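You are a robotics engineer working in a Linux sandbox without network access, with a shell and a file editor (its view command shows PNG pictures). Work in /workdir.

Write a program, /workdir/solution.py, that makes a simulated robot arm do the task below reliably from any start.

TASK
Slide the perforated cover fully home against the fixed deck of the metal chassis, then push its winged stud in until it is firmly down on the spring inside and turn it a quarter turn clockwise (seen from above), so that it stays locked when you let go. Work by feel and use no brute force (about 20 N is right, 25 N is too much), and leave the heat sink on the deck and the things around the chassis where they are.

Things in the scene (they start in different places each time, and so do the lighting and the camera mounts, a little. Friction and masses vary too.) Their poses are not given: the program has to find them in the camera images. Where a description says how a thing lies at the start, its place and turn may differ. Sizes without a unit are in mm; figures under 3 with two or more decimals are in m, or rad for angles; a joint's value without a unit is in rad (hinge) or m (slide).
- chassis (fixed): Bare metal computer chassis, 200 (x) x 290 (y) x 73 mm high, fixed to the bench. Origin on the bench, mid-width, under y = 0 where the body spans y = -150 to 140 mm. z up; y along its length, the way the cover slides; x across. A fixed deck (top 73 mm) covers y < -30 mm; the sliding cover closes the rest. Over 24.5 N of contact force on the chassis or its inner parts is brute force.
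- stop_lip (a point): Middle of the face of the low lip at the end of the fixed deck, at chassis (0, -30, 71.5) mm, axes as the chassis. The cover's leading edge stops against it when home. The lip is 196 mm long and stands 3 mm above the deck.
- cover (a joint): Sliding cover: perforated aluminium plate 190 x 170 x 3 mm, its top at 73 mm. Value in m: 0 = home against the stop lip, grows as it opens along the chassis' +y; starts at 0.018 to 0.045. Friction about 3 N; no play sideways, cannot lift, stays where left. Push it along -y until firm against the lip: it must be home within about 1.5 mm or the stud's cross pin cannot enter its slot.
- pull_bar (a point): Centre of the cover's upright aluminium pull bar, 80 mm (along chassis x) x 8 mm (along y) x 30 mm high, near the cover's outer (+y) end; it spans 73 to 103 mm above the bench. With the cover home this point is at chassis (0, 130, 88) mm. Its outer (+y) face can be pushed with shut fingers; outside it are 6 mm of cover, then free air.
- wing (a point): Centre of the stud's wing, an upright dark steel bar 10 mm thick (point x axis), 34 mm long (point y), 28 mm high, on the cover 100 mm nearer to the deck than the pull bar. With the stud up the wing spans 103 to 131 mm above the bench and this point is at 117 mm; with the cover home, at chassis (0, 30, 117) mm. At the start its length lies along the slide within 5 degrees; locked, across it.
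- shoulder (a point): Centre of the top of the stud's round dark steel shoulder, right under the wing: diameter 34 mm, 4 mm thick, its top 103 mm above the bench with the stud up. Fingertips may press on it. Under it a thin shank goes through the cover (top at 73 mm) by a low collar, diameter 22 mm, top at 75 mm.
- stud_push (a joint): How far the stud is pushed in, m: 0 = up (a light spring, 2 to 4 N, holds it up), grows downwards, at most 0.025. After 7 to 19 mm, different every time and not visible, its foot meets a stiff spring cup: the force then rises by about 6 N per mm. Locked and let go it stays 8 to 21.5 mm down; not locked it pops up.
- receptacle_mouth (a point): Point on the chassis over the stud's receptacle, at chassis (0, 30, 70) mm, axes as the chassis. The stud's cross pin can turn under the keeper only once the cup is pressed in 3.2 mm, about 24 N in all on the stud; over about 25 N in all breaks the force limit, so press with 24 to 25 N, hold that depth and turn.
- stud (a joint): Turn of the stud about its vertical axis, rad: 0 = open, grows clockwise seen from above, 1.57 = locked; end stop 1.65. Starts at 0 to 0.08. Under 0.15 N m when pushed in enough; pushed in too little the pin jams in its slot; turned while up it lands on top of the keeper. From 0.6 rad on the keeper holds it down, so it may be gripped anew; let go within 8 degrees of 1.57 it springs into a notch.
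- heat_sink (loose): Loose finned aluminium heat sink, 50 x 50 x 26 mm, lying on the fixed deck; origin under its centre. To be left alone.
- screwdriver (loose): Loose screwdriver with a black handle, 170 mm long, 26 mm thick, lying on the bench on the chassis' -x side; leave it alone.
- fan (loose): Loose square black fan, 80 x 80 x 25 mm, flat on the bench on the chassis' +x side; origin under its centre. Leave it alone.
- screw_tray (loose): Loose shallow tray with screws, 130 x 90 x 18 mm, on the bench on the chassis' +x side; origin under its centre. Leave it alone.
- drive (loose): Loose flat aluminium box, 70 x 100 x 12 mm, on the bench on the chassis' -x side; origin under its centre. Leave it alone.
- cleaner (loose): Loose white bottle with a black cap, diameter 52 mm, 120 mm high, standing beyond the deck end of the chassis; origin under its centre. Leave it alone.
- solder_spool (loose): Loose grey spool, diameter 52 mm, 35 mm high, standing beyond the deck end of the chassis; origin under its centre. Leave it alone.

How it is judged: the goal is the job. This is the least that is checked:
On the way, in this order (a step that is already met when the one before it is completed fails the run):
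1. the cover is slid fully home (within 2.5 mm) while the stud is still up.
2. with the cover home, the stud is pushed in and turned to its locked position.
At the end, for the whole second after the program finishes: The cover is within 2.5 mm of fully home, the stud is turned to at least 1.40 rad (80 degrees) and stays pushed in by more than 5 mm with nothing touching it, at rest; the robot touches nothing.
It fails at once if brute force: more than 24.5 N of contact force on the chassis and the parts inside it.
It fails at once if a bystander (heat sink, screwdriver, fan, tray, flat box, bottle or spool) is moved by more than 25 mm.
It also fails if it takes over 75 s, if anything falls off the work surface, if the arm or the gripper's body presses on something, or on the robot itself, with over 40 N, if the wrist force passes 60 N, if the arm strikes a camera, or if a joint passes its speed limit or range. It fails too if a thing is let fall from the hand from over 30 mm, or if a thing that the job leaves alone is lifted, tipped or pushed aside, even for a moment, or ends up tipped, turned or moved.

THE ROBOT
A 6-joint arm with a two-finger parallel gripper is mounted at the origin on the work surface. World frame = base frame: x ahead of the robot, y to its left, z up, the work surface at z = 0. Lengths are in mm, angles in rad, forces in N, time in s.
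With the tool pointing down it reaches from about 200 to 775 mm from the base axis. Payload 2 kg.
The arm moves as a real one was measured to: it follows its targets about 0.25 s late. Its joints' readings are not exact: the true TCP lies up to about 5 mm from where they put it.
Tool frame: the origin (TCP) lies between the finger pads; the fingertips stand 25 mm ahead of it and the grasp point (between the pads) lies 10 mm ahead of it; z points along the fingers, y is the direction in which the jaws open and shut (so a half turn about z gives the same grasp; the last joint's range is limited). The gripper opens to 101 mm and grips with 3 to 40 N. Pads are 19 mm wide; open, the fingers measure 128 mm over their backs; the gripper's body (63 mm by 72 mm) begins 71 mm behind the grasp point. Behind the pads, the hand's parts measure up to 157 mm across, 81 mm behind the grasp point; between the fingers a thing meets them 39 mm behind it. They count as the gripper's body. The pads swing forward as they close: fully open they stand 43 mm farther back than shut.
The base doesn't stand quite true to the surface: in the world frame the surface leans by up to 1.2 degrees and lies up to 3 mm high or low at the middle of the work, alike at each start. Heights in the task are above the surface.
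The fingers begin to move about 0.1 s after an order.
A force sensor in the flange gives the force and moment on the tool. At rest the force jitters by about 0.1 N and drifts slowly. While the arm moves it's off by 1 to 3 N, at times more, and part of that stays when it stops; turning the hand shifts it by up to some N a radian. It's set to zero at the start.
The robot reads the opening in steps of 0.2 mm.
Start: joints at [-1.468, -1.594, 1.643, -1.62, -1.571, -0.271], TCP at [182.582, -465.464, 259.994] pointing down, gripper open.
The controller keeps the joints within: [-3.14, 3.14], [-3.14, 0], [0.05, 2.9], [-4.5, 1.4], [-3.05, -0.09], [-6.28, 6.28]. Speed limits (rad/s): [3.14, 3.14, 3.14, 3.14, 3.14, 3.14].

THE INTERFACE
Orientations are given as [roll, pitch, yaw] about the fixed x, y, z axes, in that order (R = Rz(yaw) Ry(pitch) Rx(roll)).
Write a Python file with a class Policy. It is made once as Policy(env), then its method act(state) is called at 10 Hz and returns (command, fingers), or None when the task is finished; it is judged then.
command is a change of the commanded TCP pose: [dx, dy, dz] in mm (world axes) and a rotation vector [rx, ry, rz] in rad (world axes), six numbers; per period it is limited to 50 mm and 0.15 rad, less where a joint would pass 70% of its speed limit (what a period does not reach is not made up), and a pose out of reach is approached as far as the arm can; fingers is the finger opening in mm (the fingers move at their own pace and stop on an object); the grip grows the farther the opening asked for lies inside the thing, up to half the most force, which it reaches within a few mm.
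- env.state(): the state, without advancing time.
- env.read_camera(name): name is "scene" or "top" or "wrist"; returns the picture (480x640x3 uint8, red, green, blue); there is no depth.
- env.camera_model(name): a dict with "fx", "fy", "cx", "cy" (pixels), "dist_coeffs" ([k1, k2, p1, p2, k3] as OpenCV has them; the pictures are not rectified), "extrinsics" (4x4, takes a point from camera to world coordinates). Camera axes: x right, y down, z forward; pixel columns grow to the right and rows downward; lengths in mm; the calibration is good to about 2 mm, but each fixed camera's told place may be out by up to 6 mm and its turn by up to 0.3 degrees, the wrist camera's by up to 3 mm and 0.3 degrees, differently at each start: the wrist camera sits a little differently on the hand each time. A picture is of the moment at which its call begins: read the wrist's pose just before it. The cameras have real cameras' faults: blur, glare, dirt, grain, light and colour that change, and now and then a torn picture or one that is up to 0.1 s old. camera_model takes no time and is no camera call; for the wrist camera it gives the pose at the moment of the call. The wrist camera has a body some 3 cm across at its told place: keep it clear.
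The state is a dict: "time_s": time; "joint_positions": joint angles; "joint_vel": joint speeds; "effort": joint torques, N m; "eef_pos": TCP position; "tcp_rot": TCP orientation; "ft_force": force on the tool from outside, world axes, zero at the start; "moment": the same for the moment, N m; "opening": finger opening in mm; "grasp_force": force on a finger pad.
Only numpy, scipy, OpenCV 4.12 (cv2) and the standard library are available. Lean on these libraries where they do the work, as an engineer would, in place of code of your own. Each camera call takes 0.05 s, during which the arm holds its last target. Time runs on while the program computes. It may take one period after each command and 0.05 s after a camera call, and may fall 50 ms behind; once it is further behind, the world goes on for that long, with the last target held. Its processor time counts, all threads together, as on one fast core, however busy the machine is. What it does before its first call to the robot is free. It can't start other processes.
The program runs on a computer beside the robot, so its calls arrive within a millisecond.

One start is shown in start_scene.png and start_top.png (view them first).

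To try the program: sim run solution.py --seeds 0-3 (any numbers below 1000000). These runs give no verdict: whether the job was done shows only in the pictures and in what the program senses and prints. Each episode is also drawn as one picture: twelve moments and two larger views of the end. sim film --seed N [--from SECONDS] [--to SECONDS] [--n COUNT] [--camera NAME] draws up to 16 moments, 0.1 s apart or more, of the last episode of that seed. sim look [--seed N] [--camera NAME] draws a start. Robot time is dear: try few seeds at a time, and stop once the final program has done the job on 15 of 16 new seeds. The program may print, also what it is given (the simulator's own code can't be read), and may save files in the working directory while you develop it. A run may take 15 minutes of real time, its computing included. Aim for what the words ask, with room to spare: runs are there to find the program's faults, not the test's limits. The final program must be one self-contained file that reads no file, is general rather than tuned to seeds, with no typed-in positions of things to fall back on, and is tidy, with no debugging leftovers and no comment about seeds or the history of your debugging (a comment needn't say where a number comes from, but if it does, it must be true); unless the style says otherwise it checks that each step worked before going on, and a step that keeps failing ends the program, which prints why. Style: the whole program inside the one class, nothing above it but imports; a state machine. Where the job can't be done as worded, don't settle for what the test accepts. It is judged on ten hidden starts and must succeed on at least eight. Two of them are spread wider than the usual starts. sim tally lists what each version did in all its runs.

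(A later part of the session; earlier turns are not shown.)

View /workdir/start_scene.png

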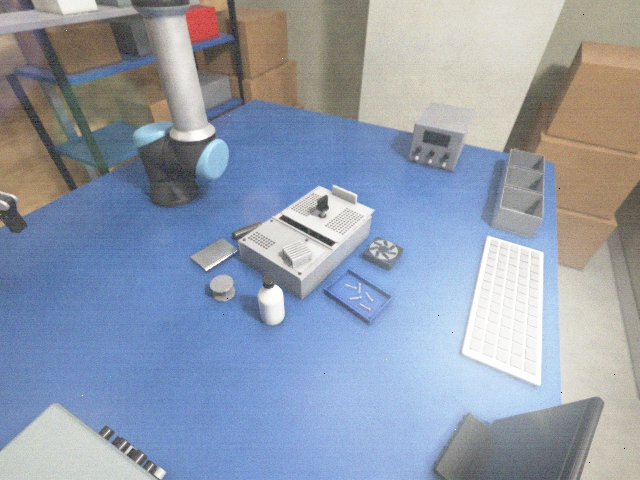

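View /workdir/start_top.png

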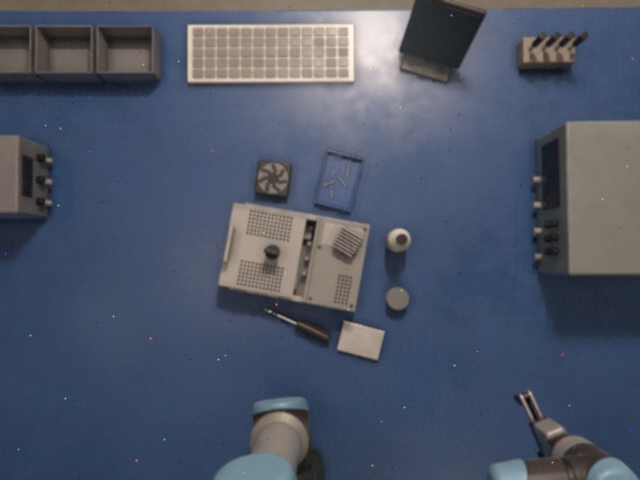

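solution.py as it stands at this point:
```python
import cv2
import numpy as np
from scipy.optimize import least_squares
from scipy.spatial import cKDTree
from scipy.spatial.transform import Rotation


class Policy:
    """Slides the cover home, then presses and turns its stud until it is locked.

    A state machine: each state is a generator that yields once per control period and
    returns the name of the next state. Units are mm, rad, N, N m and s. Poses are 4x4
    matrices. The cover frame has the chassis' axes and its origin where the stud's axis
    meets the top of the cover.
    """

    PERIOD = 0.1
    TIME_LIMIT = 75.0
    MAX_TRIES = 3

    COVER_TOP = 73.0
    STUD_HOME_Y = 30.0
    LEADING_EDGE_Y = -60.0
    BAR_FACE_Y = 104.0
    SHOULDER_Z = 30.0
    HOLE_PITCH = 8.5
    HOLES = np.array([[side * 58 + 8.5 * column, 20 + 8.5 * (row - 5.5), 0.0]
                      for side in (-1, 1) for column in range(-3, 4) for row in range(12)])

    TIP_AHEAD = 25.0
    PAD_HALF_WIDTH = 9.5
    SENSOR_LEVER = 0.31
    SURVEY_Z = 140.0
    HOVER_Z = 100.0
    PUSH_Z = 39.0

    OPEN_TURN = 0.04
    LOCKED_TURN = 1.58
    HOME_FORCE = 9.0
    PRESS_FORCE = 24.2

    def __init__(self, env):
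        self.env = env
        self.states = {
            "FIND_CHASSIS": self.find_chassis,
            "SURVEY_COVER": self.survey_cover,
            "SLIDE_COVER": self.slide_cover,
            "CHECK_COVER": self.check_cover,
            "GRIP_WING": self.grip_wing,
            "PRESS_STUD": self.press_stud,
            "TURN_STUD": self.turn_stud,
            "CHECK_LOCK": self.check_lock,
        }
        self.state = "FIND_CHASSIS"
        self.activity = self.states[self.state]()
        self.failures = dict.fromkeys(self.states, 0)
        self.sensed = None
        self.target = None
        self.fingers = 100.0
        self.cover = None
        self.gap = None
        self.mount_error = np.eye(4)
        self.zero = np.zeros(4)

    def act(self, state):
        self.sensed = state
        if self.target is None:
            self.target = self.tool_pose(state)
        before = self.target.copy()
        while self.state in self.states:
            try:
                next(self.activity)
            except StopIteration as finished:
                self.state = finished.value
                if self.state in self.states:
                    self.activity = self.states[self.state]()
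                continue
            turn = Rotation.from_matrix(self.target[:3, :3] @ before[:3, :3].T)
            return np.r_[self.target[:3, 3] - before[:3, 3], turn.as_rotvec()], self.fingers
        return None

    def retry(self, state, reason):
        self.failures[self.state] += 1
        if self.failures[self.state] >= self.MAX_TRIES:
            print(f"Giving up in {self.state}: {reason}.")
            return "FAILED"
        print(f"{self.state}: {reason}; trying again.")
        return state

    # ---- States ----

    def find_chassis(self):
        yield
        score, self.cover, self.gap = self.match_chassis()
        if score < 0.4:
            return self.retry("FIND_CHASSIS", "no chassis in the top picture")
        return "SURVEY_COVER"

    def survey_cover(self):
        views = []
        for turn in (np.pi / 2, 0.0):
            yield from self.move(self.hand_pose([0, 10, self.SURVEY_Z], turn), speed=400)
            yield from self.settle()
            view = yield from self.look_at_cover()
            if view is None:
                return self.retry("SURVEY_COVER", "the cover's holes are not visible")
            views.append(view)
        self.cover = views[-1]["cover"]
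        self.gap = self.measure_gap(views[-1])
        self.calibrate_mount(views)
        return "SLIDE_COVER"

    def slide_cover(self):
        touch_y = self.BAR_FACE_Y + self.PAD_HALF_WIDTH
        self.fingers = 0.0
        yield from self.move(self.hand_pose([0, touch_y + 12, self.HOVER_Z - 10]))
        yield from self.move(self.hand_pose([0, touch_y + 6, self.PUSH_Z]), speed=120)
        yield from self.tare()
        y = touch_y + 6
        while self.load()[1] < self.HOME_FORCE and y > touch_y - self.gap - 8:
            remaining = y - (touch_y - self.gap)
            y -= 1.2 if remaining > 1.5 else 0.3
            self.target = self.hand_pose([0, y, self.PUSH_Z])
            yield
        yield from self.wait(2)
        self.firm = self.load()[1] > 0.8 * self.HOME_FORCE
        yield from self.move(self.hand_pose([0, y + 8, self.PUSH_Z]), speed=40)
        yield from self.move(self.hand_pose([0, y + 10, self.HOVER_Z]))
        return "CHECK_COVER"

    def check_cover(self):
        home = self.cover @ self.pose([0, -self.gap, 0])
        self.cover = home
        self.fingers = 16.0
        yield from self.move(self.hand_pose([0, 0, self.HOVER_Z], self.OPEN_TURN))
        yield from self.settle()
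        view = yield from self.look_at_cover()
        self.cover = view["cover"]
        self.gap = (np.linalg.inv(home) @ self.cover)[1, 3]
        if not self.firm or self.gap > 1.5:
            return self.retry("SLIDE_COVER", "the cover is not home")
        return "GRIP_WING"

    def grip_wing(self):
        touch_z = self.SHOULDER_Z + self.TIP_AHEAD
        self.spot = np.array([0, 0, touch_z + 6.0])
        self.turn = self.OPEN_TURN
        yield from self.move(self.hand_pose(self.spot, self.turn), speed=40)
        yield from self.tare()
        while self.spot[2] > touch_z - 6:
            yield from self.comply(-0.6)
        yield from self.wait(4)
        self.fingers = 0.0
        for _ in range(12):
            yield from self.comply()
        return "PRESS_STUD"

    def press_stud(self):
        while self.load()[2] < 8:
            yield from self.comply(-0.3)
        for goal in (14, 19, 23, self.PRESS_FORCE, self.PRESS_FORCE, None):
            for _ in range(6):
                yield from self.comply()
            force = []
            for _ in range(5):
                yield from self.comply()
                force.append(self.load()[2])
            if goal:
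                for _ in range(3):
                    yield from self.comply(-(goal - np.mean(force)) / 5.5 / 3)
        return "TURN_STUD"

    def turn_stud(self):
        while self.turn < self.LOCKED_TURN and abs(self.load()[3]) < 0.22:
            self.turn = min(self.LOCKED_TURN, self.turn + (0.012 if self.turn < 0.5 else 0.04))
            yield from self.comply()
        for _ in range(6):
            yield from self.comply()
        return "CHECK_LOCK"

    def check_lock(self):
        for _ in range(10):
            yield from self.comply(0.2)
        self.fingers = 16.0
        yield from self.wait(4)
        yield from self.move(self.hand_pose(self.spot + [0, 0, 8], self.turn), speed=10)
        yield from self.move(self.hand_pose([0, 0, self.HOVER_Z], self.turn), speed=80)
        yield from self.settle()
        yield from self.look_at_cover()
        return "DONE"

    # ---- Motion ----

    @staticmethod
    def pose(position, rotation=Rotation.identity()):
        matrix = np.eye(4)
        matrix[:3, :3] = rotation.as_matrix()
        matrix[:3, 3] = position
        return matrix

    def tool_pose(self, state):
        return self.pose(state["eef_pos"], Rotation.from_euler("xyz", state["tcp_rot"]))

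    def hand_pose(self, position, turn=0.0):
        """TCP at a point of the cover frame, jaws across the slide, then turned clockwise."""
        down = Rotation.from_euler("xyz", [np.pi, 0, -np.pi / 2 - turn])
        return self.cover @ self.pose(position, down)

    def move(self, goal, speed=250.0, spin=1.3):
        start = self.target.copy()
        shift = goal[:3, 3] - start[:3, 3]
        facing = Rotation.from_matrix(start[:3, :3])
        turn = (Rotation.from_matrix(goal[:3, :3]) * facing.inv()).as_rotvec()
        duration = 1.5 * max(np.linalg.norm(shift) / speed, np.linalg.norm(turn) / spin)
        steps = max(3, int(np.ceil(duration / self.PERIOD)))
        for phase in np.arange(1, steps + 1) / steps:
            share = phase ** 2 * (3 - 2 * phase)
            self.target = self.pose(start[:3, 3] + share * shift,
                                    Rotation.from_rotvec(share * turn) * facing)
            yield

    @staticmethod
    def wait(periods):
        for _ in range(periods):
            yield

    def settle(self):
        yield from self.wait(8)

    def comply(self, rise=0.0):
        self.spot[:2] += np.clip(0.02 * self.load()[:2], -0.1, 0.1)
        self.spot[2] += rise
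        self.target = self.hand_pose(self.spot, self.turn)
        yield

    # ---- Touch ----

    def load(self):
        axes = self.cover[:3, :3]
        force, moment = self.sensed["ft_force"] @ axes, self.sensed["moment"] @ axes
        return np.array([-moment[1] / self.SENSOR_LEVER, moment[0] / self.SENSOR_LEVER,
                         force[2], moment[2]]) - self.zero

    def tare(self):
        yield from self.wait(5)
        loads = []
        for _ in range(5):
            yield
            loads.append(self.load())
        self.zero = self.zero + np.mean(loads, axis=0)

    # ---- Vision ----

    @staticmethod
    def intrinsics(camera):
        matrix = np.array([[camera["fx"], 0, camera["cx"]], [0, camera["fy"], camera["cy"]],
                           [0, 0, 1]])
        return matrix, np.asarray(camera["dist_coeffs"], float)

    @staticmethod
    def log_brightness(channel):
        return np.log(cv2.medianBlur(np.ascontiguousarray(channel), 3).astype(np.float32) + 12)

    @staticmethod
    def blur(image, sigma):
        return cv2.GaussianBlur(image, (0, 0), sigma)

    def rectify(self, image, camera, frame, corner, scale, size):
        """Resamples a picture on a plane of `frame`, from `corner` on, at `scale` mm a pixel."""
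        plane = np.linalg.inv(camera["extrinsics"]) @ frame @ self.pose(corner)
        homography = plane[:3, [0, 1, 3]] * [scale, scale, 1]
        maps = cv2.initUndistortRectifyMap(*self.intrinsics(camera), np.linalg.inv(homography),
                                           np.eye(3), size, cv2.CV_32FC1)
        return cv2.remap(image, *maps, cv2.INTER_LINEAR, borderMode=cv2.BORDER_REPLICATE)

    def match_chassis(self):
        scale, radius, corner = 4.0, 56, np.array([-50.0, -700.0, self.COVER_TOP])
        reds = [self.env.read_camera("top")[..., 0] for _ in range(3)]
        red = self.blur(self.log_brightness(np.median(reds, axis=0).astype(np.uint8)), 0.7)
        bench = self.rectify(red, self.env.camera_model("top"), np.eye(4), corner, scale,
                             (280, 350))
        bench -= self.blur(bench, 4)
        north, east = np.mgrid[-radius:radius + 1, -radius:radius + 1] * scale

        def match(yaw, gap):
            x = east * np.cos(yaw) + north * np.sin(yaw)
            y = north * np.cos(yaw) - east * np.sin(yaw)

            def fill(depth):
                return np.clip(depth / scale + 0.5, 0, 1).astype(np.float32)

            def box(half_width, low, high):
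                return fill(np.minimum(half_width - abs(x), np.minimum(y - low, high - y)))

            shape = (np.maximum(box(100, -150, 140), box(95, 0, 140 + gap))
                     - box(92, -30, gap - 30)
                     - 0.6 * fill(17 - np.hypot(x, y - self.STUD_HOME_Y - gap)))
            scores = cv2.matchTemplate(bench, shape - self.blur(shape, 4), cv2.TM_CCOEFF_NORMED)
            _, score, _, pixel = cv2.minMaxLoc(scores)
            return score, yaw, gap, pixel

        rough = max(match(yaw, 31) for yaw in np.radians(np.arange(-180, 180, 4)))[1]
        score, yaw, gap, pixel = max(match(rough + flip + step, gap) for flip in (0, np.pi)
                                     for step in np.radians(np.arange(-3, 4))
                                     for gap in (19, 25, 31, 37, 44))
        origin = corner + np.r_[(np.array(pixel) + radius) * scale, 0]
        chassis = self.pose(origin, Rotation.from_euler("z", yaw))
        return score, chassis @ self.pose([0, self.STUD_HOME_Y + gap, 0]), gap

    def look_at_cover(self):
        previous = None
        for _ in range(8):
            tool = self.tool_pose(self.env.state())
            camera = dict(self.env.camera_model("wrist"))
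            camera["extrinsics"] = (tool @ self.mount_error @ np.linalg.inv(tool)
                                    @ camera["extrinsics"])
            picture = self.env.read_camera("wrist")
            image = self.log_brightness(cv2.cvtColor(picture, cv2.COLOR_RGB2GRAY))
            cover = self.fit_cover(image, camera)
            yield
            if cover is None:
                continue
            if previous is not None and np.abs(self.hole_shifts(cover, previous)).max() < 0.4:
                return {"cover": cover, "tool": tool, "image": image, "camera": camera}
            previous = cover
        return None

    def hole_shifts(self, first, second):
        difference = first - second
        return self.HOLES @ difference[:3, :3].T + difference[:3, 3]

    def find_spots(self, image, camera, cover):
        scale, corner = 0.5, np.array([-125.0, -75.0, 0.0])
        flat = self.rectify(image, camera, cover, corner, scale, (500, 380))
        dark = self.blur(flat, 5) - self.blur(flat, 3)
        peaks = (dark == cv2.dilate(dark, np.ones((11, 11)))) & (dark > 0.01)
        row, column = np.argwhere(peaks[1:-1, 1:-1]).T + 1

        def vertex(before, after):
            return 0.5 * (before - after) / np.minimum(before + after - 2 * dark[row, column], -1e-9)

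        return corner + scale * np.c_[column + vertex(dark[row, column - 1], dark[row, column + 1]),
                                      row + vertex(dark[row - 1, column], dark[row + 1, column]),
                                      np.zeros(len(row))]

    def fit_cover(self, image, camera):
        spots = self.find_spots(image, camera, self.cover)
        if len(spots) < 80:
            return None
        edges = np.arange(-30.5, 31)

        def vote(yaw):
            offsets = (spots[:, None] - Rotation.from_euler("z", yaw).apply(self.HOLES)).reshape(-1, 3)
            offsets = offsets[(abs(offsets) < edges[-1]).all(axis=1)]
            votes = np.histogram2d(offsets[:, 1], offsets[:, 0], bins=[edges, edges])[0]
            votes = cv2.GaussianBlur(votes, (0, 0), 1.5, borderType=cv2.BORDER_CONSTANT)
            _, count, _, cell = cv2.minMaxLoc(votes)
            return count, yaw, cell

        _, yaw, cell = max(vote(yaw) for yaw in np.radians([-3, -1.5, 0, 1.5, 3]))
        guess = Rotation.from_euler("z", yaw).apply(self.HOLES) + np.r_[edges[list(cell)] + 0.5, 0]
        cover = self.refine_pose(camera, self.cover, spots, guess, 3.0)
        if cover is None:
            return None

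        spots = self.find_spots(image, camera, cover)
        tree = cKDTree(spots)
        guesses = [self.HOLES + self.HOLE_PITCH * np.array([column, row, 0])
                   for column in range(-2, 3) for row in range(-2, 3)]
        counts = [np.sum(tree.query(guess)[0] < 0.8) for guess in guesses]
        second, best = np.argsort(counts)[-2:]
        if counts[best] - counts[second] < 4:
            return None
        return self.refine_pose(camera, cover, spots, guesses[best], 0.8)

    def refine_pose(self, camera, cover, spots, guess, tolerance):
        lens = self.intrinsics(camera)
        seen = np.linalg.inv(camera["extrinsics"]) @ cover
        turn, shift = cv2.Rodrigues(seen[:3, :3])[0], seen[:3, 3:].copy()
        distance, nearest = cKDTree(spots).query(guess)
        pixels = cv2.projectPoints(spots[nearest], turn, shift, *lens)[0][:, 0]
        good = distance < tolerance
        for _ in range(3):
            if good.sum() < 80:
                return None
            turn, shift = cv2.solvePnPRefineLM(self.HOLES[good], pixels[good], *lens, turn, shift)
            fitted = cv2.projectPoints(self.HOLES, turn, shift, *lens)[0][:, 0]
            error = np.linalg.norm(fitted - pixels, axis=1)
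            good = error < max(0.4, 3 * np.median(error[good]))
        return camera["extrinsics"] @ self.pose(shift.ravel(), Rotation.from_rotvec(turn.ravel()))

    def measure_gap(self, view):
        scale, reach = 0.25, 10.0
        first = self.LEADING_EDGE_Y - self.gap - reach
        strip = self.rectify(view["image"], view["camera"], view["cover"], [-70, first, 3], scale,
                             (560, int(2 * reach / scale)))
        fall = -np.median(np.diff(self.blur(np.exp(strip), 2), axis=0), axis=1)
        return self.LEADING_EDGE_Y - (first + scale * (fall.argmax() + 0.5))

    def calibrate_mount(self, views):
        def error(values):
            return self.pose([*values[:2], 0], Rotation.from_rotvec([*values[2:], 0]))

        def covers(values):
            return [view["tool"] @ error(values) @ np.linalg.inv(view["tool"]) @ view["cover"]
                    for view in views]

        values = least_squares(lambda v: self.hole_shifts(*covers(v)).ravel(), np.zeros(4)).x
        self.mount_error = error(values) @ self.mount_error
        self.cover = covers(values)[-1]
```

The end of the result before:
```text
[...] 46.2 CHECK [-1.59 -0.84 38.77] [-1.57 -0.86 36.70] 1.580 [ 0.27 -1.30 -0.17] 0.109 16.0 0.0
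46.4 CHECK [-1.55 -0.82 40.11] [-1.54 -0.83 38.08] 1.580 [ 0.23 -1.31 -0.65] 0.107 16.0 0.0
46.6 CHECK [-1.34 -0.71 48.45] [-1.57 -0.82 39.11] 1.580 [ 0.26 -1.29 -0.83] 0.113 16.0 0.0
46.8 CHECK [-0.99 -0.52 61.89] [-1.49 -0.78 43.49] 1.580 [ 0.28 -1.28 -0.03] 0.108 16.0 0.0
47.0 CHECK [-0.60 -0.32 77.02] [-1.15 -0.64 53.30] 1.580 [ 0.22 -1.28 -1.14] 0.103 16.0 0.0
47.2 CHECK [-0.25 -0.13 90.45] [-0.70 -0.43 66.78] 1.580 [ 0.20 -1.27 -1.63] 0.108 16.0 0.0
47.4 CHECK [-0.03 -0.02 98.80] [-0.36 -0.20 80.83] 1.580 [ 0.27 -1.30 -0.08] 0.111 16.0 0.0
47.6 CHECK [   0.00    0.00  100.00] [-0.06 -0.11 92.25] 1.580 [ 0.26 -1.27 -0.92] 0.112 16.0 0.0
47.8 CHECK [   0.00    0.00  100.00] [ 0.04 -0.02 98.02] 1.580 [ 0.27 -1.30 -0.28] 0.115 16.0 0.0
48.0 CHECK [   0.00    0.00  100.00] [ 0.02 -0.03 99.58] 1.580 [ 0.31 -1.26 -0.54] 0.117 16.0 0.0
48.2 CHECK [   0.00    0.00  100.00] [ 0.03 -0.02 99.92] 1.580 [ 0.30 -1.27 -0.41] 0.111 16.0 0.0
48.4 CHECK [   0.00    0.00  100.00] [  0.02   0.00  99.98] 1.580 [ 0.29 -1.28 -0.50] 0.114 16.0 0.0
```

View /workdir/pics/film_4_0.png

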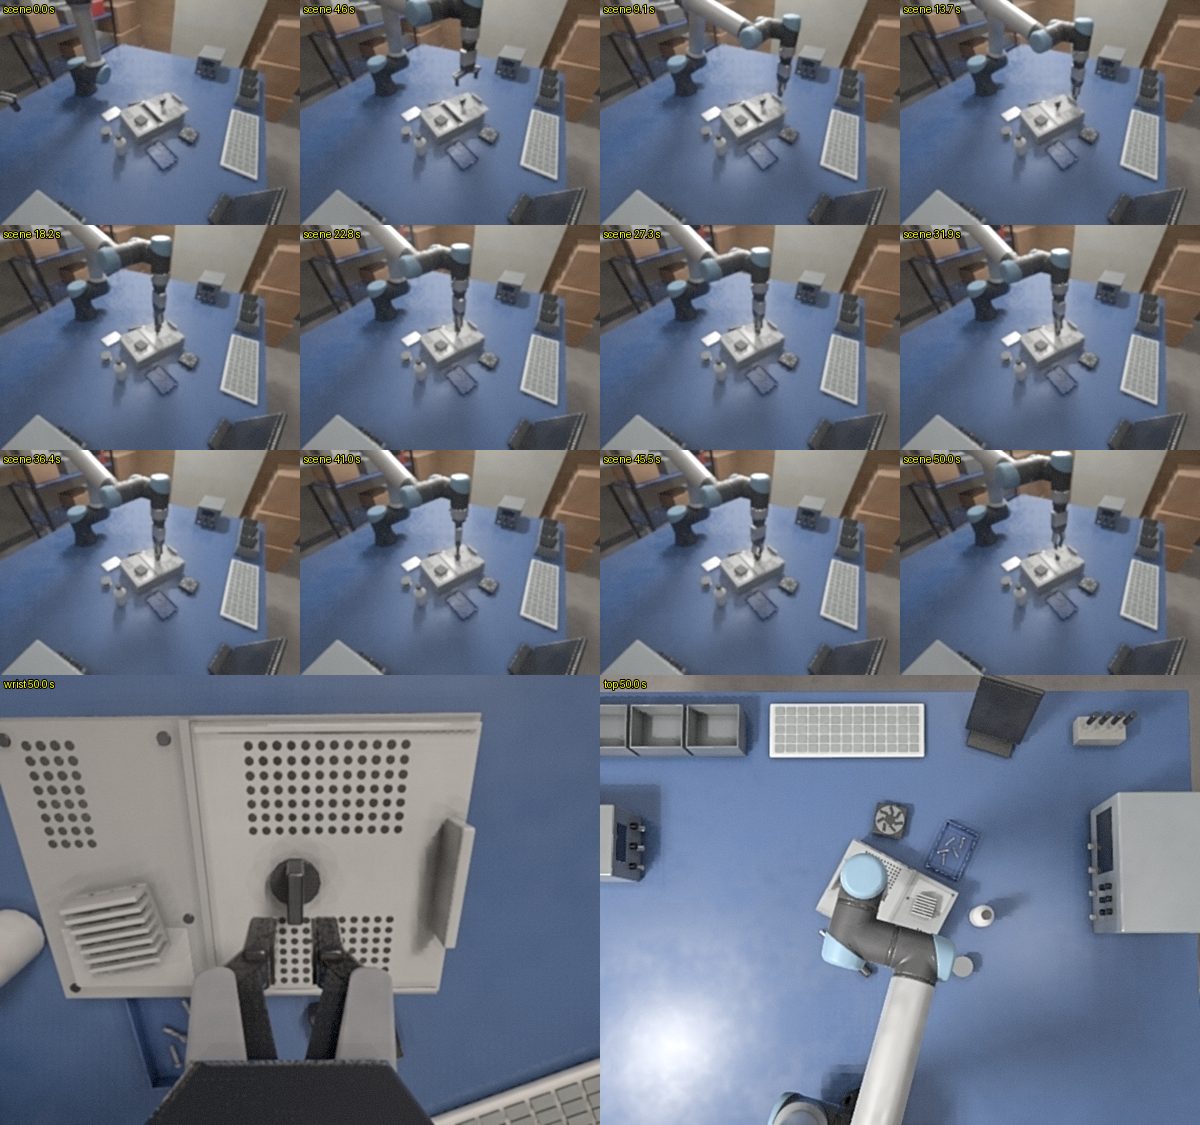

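```bash
cd /workdir; cat > edit.py <<'E'
s=open('solution.py').read()
head='''import cv2
import numpy as np
from scipy.optimize import least_squares
from scipy.spatial import cKDTree
from scipy.spatial.transform import Rotation


class Policy:
    """Slides the cover home, then presses and turns its stud until it is locked.

    A state machine: each state is a generator that yields once per control period and
    returns the name of the next state. Units are mm, rad, N, N m and s. Poses are 4x4
    matrices. The cover frame has the chassis' axes and its origin where the stud's axis
    meets the top of the cover.
    """

    PERIOD = 0.1
    DEADLINE = 69.0
    MAX_TRIES = 3

    # The cover frame in the chassis frame, with the cover home.
    COVER_TOP = 73.0
    STUD_HOME_Y = 30.0

    # Features in the cover frame. The perforation was measured in wrist pictures.
    LEADING_EDGE_Y = -60.0
    BAR_FACE_Y = 104.0
    LIP_Z = 3.0
    SHOULDER_Z = 30.0
    HOLE_PITCH = 8.5
    HOLES = (HOLE_PITCH * np.mgrid[-3:4, -5.5:6, 0:1].reshape(3, -1, 1).T
             + [[[-58, 20, 0]], [[58, 20, 0]]]).reshape(-1, 3)
    MIN_HOLES = 70

    # The hand, and heights of the TCP over the cover.
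    TIP_AHEAD = 25.0
    PAD_HALF_WIDTH = 9.5
    SENSOR_LEVER = 0.31  # m, from the force sensor to the fingertips
    STRADDLE_OPENING = 16.0
    SURVEY_Z = 140.0
    HOVER_Z = 100.0
    PUSH_Z = 39.0

    # The stud.
    WING_THICKNESS = 10.0
    OPEN_TURN = 0.04
    HELD_TURN = 0.6
    LOCKED_TURN = 1.575

    # Forces.
    HOME_FORCE = 9.0
    CUP_FORCE = 20.6  # on top of the light spring: 3.2 mm at 6 N/mm, plus clearance
    MAX_PRESS = 24.3
    OVERLOAD = 27.0  # a reading, so it allows for the sensor's error in motion
    JAM_TORQUE = 0.08
    MAX_TORQUE = 0.2

    def __init__(self, env):
        self.env = env
        self.states = {
            "FIND_CHASSIS": self.find_chassis,
            "SURVEY_COVER": self.survey_cover,
            "SLIDE_COVER": self.slide_cover,
            "CHECK_COVER": self.check_cover,
            "GRIP_WING": self.grip_wing,
            "FIND_CUP": self.find_cup,
            "PRESS_STUD": self.press_stud,
            "TURN_STUD": self.turn_stud,
            "CHECK_LOCK": self.check_lock,
            "RESET_STUD": self.reset_stud,
            "WITHDRAW": self.withdraw,
        }
        self.failures = dict.fromkeys(self.states, 0)
        self.state = self.activity = None
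        self.enter("FIND_CHASSIS")

        self.sensed = None  # latest robot state
        self.target = None  # commanded TCP pose in the world
        self.point = np.zeros(3)  # commanded TCP position in the cover frame
        self.turn = 0.0  # commanded turn of the hand, counted as the stud's
        self.fingers = 100.0

        self.cover = None  # cover frame in the world
        self.gap = None  # distance of the cover from home
        self.mount_error = np.eye(4)  # correction of the wrist camera's pose, in the tool frame
        self.zero = np.zeros(4)  # reading of load() with nothing touching the hand
        self.zero_by_turn = np.zeros((3, 4))  # its change with the turn, as a polynomial
        self.stud_up_z = None  # TCP height with the fingertips on the raised shoulder
        self.press_force = None

    def act(self, state):
        self.sensed = state
        if self.target is None:
            self.target = self.tool_pose(state)
        if state["time_s"] > self.DEADLINE and self.state not in ("WITHDRAW", "END"):
            print(f"Giving up in {self.state}: out of time.")
            self.enter("WITHDRAW")
        before = self.target
        while self.state != "END":
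            try:
                next(self.activity)
            except StopIteration as finished:
                self.enter(finished.value)
                continue
            turn = Rotation.from_matrix(self.target[:3, :3] @ before[:3, :3].T)
            return np.r_[self.target[:3, 3] - before[:3, 3], turn.as_rotvec()], self.fingers
        return None

    def enter(self, state):
        self.state = state
        self.activity = None if state == "END" else self.states[state]()

    def retry(self, state, reason):
        """Counts a failure of the present state; returns `state` unless it keeps failing."""
        self.failures[self.state] += 1
        if self.failures[self.state] >= self.MAX_TRIES:
            print(f"Giving up in {self.state}: {reason}.")
            return "WITHDRAW"
        print(f"{self.state}: {reason}; trying again.")
        return state

    # ---- States ----

    def find_chassis(self):
        """Locates the cover roughly with the top camera."""
        yield
        score, cover = self.match_chassis()
        if score < 0.35:
            return self.retry("FIND_CHASSIS", "no chassis in the top picture")
        self.cover = cover
        return "SURVEY_COVER"

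    def survey_cover(self):
        """Looks at the cover from both ends of a quarter turn of the hand.

        This locates the cover, and calibrates the camera mount and the force sensor for
        the same turn on the stud.
        """
        point = [0, 10, self.SURVEY_Z - 20 * self.failures["SURVEY_COVER"]]
        views, turns, loads = [], [], []
        for turn in (np.pi / 2, 0.0):
            for _ in self.move(point, turn, speed=400, settle=8):
                if views:
                    turns.append(self.hand_turn())
                    loads.append(self.load())
                yield
            view = yield from self.look_at_cover()
            if view is None:
                return self.retry("SURVEY_COVER", "the cover's holes are not visible")
            views.append(view)
        self.zero_by_turn += np.polyfit(turns, loads, 2)
        self.gap = self.measure_gap(views[-1])
        self.calibrate_mount(views)
        return "SLIDE_COVER"

    def slide_cover(self):
        """Pushes the pull bar with shut fingers until the cover is firm against the lip."""
        touch_y = self.BAR_FACE_Y + self.PAD_HALF_WIDTH
        home_y = touch_y - self.gap
        self.fingers = 0.0
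        yield from self.move([0, touch_y + 12, self.HOVER_Z], 0.0)
        yield from self.move([0, touch_y + 7, self.PUSH_Z], speed=120)
        yield from self.tare()
        while self.load()[1] < self.HOME_FORCE and self.point[1] > home_y - 12:
            yield from self.step([0, -0.8 if self.point[1] > home_y + 2 else -0.3, 0])
        firm = self.load()[1] >= self.HOME_FORCE
        yield from self.step([0, self.hand_point()[1] - self.point[1], 0])
        yield from self.move(self.point + [0, 7, 0], speed=40, settle=2)
        yield from self.lift()
        if not firm:
            self.cover = self.cover @ self.pose([0, -self.gap - 10, 0])
            self.gap = 2.0
            return self.retry("SLIDE_COVER", "the cover did not meet the lip")
        return "CHECK_COVER"

    def check_cover(self):
        """Locates the cover anew from over the stud and checks that it has closed the gap."""
        home = self.cover = self.cover @ self.pose([0, -self.gap, 0])
        self.gap = 0.0
        failures = self.failures["CHECK_COVER"]
        self.fingers = 100.0 if failures else self.STRADDLE_OPENING
        yield from self.move([0, 0, self.HOVER_Z + 20 * failures], self.OPEN_TURN, settle=8)
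        view = yield from self.look_at_cover()
        if view is None:
            return self.retry("CHECK_COVER", "the cover's holes are not visible")
        self.cover = view["cover"]
        self.gap = (np.linalg.inv(home) @ self.cover)[1, 3]
        if self.gap > 1.5:
            return self.retry("SLIDE_COVER", f"the cover is {self.gap:.1f} mm short of home")
        return "GRIP_WING"

    def grip_wing(self):
        """Lowers the fingertips astride the wing onto the shoulder, then grips the wing."""
        expected_z = self.SHOULDER_Z + self.TIP_AHEAD
        self.fingers = self.STRADDLE_OPENING
        yield from self.move([0, 0, self.HOVER_Z - 8], speed=60)
        yield from self.tare()
        while not self.touching() and self.point[2] > expected_z - 12:
            yield from self.step([0, 0, -2.0 if self.point[2] > expected_z + 6 else -0.4])
        self.stud_up_z = self.hand_point()[2]
        if not self.touching() or self.stud_up_z > expected_z + 10:
            yield from self.lift()
            return self.retry("CHECK_COVER", "the fingertips did not land on the shoulder")
        yield from self.comply(periods=3)
        self.fingers = 0.0
        yield from self.comply(periods=8)
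        if not self.holding_wing():
            return self.retry("RESET_STUD", "the wing is not between the pads")
        return "FIND_CUP"

    def find_cup(self):
        """Pushes the stud in against its light spring until the stiff cup is felt."""
        depths, forces = [], []
        while self.stud_depth() < 24 and (len(forces) < 2 or min(forces[-2:]) < 7.5):
            yield from self.comply(-0.3)
            depths.append(self.stud_depth())
            forces.append(self.load()[2])
        if not 6 < depths[-1] < 24:
            return self.retry("RESET_STUD", f"no spring cup, stopped {depths[-1]:.1f} mm in")
        before_cup = np.array(forces)[np.array(depths) < depths[-1] - 2]
        self.press_force = min(np.median(before_cup[-8:]) + self.CUP_FORCE, self.MAX_PRESS)
        return "PRESS_STUD"

    def press_stud(self):
        """Eases into the cup, ever more slowly, until the force stands at its goal."""
        shortfalls = []
        while len(shortfalls) < 100 and self.stud_depth() < 27:
            shortfalls.append(self.press_force - self.load()[2])
            if len(shortfalls) >= 5 and abs(np.mean(shortfalls[-5:])) < 0.15:
                return "TURN_STUD"
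            yield from self.comply(-np.clip(0.028 * shortfalls[-1], -0.2, 0.2))
        return self.retry("RESET_STUD", "the pressing force was not reached")

    def turn_stud(self):
        """Turns at a fixed depth, slowly until the pin is under the keeper."""
        start_torque = self.load()[3]
        while self.hand_turn() < self.LOCKED_TURN - 0.005:
            held = self.hand_turn() > self.HELD_TURN
            _, _, force, torque = self.load()
            if force > self.OVERLOAD or torque - start_torque > self.MAX_TORQUE:
                return self.retry("RESET_STUD", "the stud takes too much force to turn")
            if not held and torque - start_torque > self.JAM_TORQUE:
                yield from self.move(self.point, self.OPEN_TURN, settle=3)
                self.press_force = min(self.press_force + 0.8, self.MAX_PRESS)
                return self.retry("PRESS_STUD", "the pin jams in its slot")
            pace = np.interp(self.turn, [0.35, self.HELD_TURN], [0.01, 0.04])
            self.turn = min(self.turn + pace, self.LOCKED_TURN)
            yield from self.comply()
        if not self.holding_wing():
            return self.retry("RESET_STUD", "the wing did not follow the hand")
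        return "CHECK_LOCK"

    def check_lock(self):
        """Eases off and lets go: a locked stud does not follow the fingertips up."""
        yield from self.comply(0.2, periods=12)
        self.fingers = self.STRADDLE_OPENING
        yield from self.comply(periods=3)
        yield from self.comply(0.3, periods=10)
        yield from self.move([0, 0, self.stud_up_z - 3], speed=20, settle=6)
        if self.touching():
            return self.retry("RESET_STUD", "the stud came back up")
        print("The cover is home and the stud is locked.")
        return "WITHDRAW"

    def reset_stud(self):
        """Turns the stud back to open, lets it up and lifts the hand off it."""
        self.turn = self.hand_turn()
        self.fingers = 0.0
        yield from self.comply(periods=4)
        while self.turn > self.OPEN_TURN:
            self.turn = max(self.turn - 0.06, self.OPEN_TURN)
            yield from self.comply()
        yield from self.comply(periods=4)
        yield from self.comply(0.4, periods=12)
        self.fingers = self.STRADDLE_OPENING
        yield from self.wait(3)
        yield from self.lift()
        return "CHECK_COVER"

    def withdraw(self):
        """Leaves the hand clear of everything."""
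        if self.cover is not None and self.point[2] < self.HOVER_Z:
            self.fingers = self.STRADDLE_OPENING
            yield from self.wait(2)
            yield from self.lift()
        yield from self.wait(5)
        return "END"

    # ---- Motion ----

    @staticmethod
    def pose(position, rotation=Rotation.identity()):
        matrix = np.eye(4)
        matrix[:3, :3] = rotation.as_matrix()
        matrix[:3, 3] = position
        return matrix

    def tool_pose(self, state):
        return self.pose(state["eef_pos"], Rotation.from_euler("xyz", state["tcp_rot"]))

    def goal_pose(self):
        """The TCP pose for self.point and self.turn; unturned, the jaws shut across the slide."""
        down = Rotation.from_euler("xyz", [np.pi, 0, -np.pi / 2 - self.turn])
        return self.cover @ self.pose(self.point, down)

    def hand_point(self):
        return (self.sensed["eef_pos"] - self.cover[:3, 3]) @ self.cover[:3, :3]

    def hand_turn(self):
        x, y, _ = self.tool_pose(self.sensed)[:3, 0] @ self.cover[:3, :3]
        return np.arctan2(-x, -y)

    def stud_depth(self):
        return self.stud_up_z - self.hand_point()[2]

    def move(self, point, turn=None, speed=250.0, spin=1.3, settle=0):
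        """Moves smoothly to a point of the cover frame, then waits `settle` periods."""
        self.point = np.array(point, float)
        self.turn = self.turn if turn is None else turn
        start, goal = self.target, self.goal_pose()
        shift = goal[:3, 3] - start[:3, 3]
        facing = Rotation.from_matrix(start[:3, :3])
        swing = (Rotation.from_matrix(goal[:3, :3]) * facing.inv()).as_rotvec()
        duration = 1.5 * max(np.linalg.norm(shift) / speed, np.linalg.norm(swing) / spin)
        steps = max(3, int(np.ceil(duration / self.PERIOD)))
        for phase in np.arange(1, steps + 1) / steps:
            share = phase ** 2 * (3 - 2 * phase)
            self.target = self.pose(start[:3, 3] + share * shift,
                                    Rotation.from_rotvec(share * swing) * facing)
            yield
        yield from self.wait(settle)

    def lift(self):
        yield from self.move([*self.point[:2], self.HOVER_Z], speed=100)

    def step(self, shift):
        self.point = self.point + shift
        self.target = self.goal_pose()
        yield

    def comply(self, rise=0.0, periods=1):
        """Rises by `rise` each period while giving way to sideways forces."""
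        for _ in range(periods):
            yield from self.step([*np.clip(0.025 * self.load()[:2], -0.15, 0.15), rise])

    @staticmethod
    def wait(periods):
        for _ in range(periods):
            yield

    # ---- Touch ----

    def load(self):
        """Force (x, y, z) on the fingertips and torque about z, in the cover's axes.

        The sideways forces come from the moments, which are much steadier in motion.
        """
        axes = self.cover[:3, :3]
        force, moment = self.sensed["ft_force"] @ axes, self.sensed["moment"] @ axes
        reading = np.array([-moment[1] / self.SENSOR_LEVER, moment[0] / self.SENSOR_LEVER,
                            force[2], moment[2]])
        return reading - self.zero - np.polyval(self.zero_by_turn, self.hand_turn())

    def tare(self):
        """Lets the arm come to rest and zeroes load()."""
        yield from self.wait(5)
        loads = []
        for _ in range(5):
            yield
            loads.append(self.load())
        self.zero += np.mean(loads, axis=0)

    def touching(self):
        """Whether the open fingers touch something; the pads feel even the light spring."""
        return self.sensed["grasp_force"] > 0.2 or self.load()[2] > 5

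    def holding_wing(self):
        return (self.sensed["grasp_force"] > 10
                and abs(self.sensed["opening"] - self.WING_THICKNESS) < 1.8)

'''
v=s[s.index('    # ---- Vision ----'):]
def rep(a,b):
    global v
    assert a in v,a
    v=v.replace(a,b)
rep('''    def match_chassis(self):
''','''    def match_chassis(self):
        """Matches the chassis' outline in the top view; returns the score and the cover frame."""
''')
rep("self.STUD_HOME_Y + gap, 0]), gap","self.STUD_HOME_Y + gap, 0])")
rep('''    def look_at_cover(self):
''','''    def look_at_cover(self):
        """Takes wrist pictures until two agree on the cover's pose; returns that view or None."""
''')
rep('''    def hole_shifts(self, first, second):
''','''    def hole_shifts(self, first, second):
        """How far apart two poses of the cover put each hole."""
''')
rep('''    def find_spots(self, image, camera, cover):
''','''    def find_spots(self, image, camera, cover):
        """Centres of the dark, hole-sized spots on the plane of `cover`, in that frame."""
''')
rep('''            return 0.5 * (before - after) / np.minimum(before + after - 2 * dark[row, column], -1e-9)
''','''            curvature = np.minimum(before + after - 2 * dark[row, column], -1e-9)
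            return 0.5 * (before - after) / curvature
''')
rep('''    def fit_cover(self, image, camera):
''','''    def fit_cover(self, image, camera):
        """Fits the perforation near where the cover is expected; returns its frame or None."""
''')
rep("< 80:","< self.MIN_HOLES:")
rep('''            offsets = (spots[:, None] - Rotation.from_euler("z", yaw).apply(self.HOLES)).reshape(-1, 3)
''','''            holes = Rotation.from_euler("z", yaw).apply(self.HOLES)
            offsets = (spots[:, None] - holes).reshape(-1, 3)
''')
rep('''            return count, yaw, cell

        _, yaw, cell = max(vote(yaw) for yaw in np.radians([-3, -1.5, 0, 1.5, 3]))
        guess = Rotation.from_euler("z", yaw).apply(self.HOLES) + np.r_[edges[list(cell)] + 0.5, 0]
''','''            return count, holes + np.r_[edges[list(cell)] + 0.5, 0]

        _, guess = max(map(vote, np.radians([-3, -1.5, 0, 1.5, 3])), key=lambda result: result[0])
''')
rep('''        spots = self.find_spots(image, camera, cover)
        tree''','''        # The pattern repeats, so the fit must beat those that are whole rows or columns away.
        spots = self.find_spots(image, camera, cover)
        tree''')
rep('''    def refine_pose(self, camera, cover, spots, guess, tolerance):
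''','''    def refine_pose(self, camera, cover, spots, guess, tolerance):
        """Pairs the guessed holes with spots and solves for the cover frame without outliers."""
''')
a=v.index('    def measure_gap'); b=v.index('    def calibrate_mount')
v=v[:a]+'''    def measure_gap(self, view):
        """Distance from the cover's leading edge to where the bright lip meets the dark inside."""
        scale, widest, narrowest = 0.25, 60.0, 8.0
        strip = self.rectify(np.exp(view["image"]), view["camera"], view["cover"],
                             [-70, self.LEADING_EDGE_Y - widest, self.LIP_Z], scale,
                             (560, int((widest - narrowest) / scale)))
        fall = -np.median(np.diff(self.blur(strip, 2), axis=0), axis=1)
        return widest - scale * (fall.argmax() + 0.5)

'''+v[b:]
rep('''    def calibrate_mount(self, views):
''','''    def calibrate_mount(self, views):
        """Finds the camera's sideways shift and tilt on the hand that make two views agree."""

''')
open('solution.py','w').write(head+v)
E
python3 edit.py
cat > depth.txt <<'E'

_Q=Policy
class Policy(_Q):
    def camz(s):
        v=yield from s.look_at_cover()
        return np.nan if v is None else (np.linalg.inv(s.cover)@v['cover'])[:3,3].round(2)
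    def find_cup(s):
        print('cover seen before',(yield from s.camz()))
        return (yield from super().find_cup())
    def turn_stud(s):
        print('cover seen pressed',(yield from s.camz()))
        return (yield from super().turn_stud())
E
cat >> wrap.txt <<'E'
    def withdraw(s):
        L=lambda *n:[l for l in s.log if l['state'] in n]
        try:
            P=L('FIND_CUP','PRESS_STUD'); z=np.array([l['pos'][2] for l in P]); F=np.array([l['load'][2] for l in P])
            k=F>7; a,b=np.polyfit(z[k],F[k],1); sp=np.median(F[z>z[k].max()+1.8][-8:]); knee=(sp-b)/a
            T=np.array([l['load'] for l in L('TURN_STUD')]); A=np.array([l['load'] for l in L('FIND_CUP','PRESS_STUD','CHECK_LOCK')])
            print('up %.1f knee %.1f spring %.2f slope %.2f cupdepth %.2f goal %.2f | turn Fz %.1f..%.1f Mz %.3f lat %.1f | press lat %.1f slide %.1f'%(s.stud_up_z,s.stud_up_z-knee,sp,-a,knee-z[-1],s.press_force,T[:,2].min(),T[:,2].max(),T[:,3].max(),abs(T[:,:2]).max(),abs(A[:,:2]).max(),max(l['load'][1] for l in L('SLIDE_COVER'))))
        except Exception as e: print('summary',e)
        return (yield from super().withdraw())
E
cat solution.py wrap.txt depth.txt > dev.py; sim run dev.py --seeds 1-3
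```

```text
seed 1: ran (51.28 s, 0.23 s of it while the program computed)
  peaks (forces smoothed over 0.04 s; joint_speed as a share of its limit): {'wrist_N': 22.35, 'joint_speed': 0.58}
  printed:
    0.0 FIND_CHASSIS gap None
    key 601_199
    0.1 SURVEY_COVER gap None
    7.6 SLIDE_COVER gap 31.88
    17.8 CHECK_COVER gap 0.0
    19.7 GRIP_WING gap -1.18
    25.9 FIND_CUP gap -1.18
    cover seen before [ 0.22 -0.18 -0.08]
    31.9 PRESS_STUD gap -1.18
    36.7 TURN_STUD gap -1.18
    cover seen pressed [ 0.07 -0.17 -0.43]
    44.3 CHECK_LOCK gap -1.18
    The cover is home and the stud is locked.
    up 52.2 knee 15.3 spring 2.55 slope 4.42 cupdepth 4.59 goal 23.15 | turn Fz 22.3..24.0 Mz 0.033 lat 0.4 | press lat 2.8 slide 11.4
    48.5 WITHDRAW gap -1.18
    50.0 END gap -1.18
seed 2: ran (48.58 s, 0.23 s of it while the program computed)
  peaks (forces smoothed over 0.04 s; joint_speed as a share of its limit): {'wrist_N': 22.85, 'joint_speed': 0.67}
  printed:
    0.0 FIND_CHASSIS gap None
    key 588_69
    0.1 SURVEY_COVER gap None
    7.2 SLIDE_COVER gap 25.12
    16.4 CHECK_COVER gap 0.0
    18.3 GRIP_WING gap -0.55
    24.4 FIND_CUP gap -0.55
    cover seen before [ 0.16 -0.17 -0.1 ]
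    29.6 PRESS_STUD gap -0.55
    34.2 TURN_STUD gap -0.55
    cover seen pressed [-0.01 -0.23 -0.42]
    41.8 CHECK_LOCK gap -0.55
    The cover is home and the stud is locked.
    up 52.6 knee 12.8 spring 2.52 slope 4.24 cupdepth 4.78 goal 23.16 | turn Fz 21.9..23.8 Mz 0.052 lat 0.1 | press lat 2.7 slide 11.0
    45.8 WITHDRAW gap -0.55
    47.3 END gap -0.55
seed 3: ran (49.83 s, 0.18 s of it while the program computed)
  peaks (forces smoothed over 0.04 s; joint_speed as a share of its limit): {'wrist_N': 22.55, 'joint_speed': 0.6}
  printed:
    0.0 FIND_CHASSIS gap None
    key 535_9
    0.1 SURVEY_COVER gap None
    6.8 SLIDE_COVER gap 37.38
    17.6 CHECK_COVER gap 0.0
    19.5 GRIP_WING gap -0.75
    25.9 FIND_CUP gap -0.75
    cover seen before [ 0.13 -0.18 -0.1 ]
    30.4 PRESS_STUD gap -0.75
    35.6 TURN_STUD gap -0.75
    cover seen pressed [ 0.   -0.05 -0.38]
    43.2 CHECK_LOCK gap -0.75
    The cover is home and the stud is locked.
    up 51.4 knee 10.7 spring 2.03 slope 4.27 cupdepth 4.81 goal 22.69 | turn Fz 22.1..24.1 Mz 0.038 lat 0.3 | press lat 2.5 slide 10.8
    47.0 WITHDRAW gap -0.75
    48.5 END gap -0.75
seed 1 drawn, picture: /workdir/pics/film_7_1.png
seed 2 drawn, picture: /workdir/pics/film_7_2.png
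seed 3 drawn, picture: /workdir/pics/film_7_3.png
3 run
```

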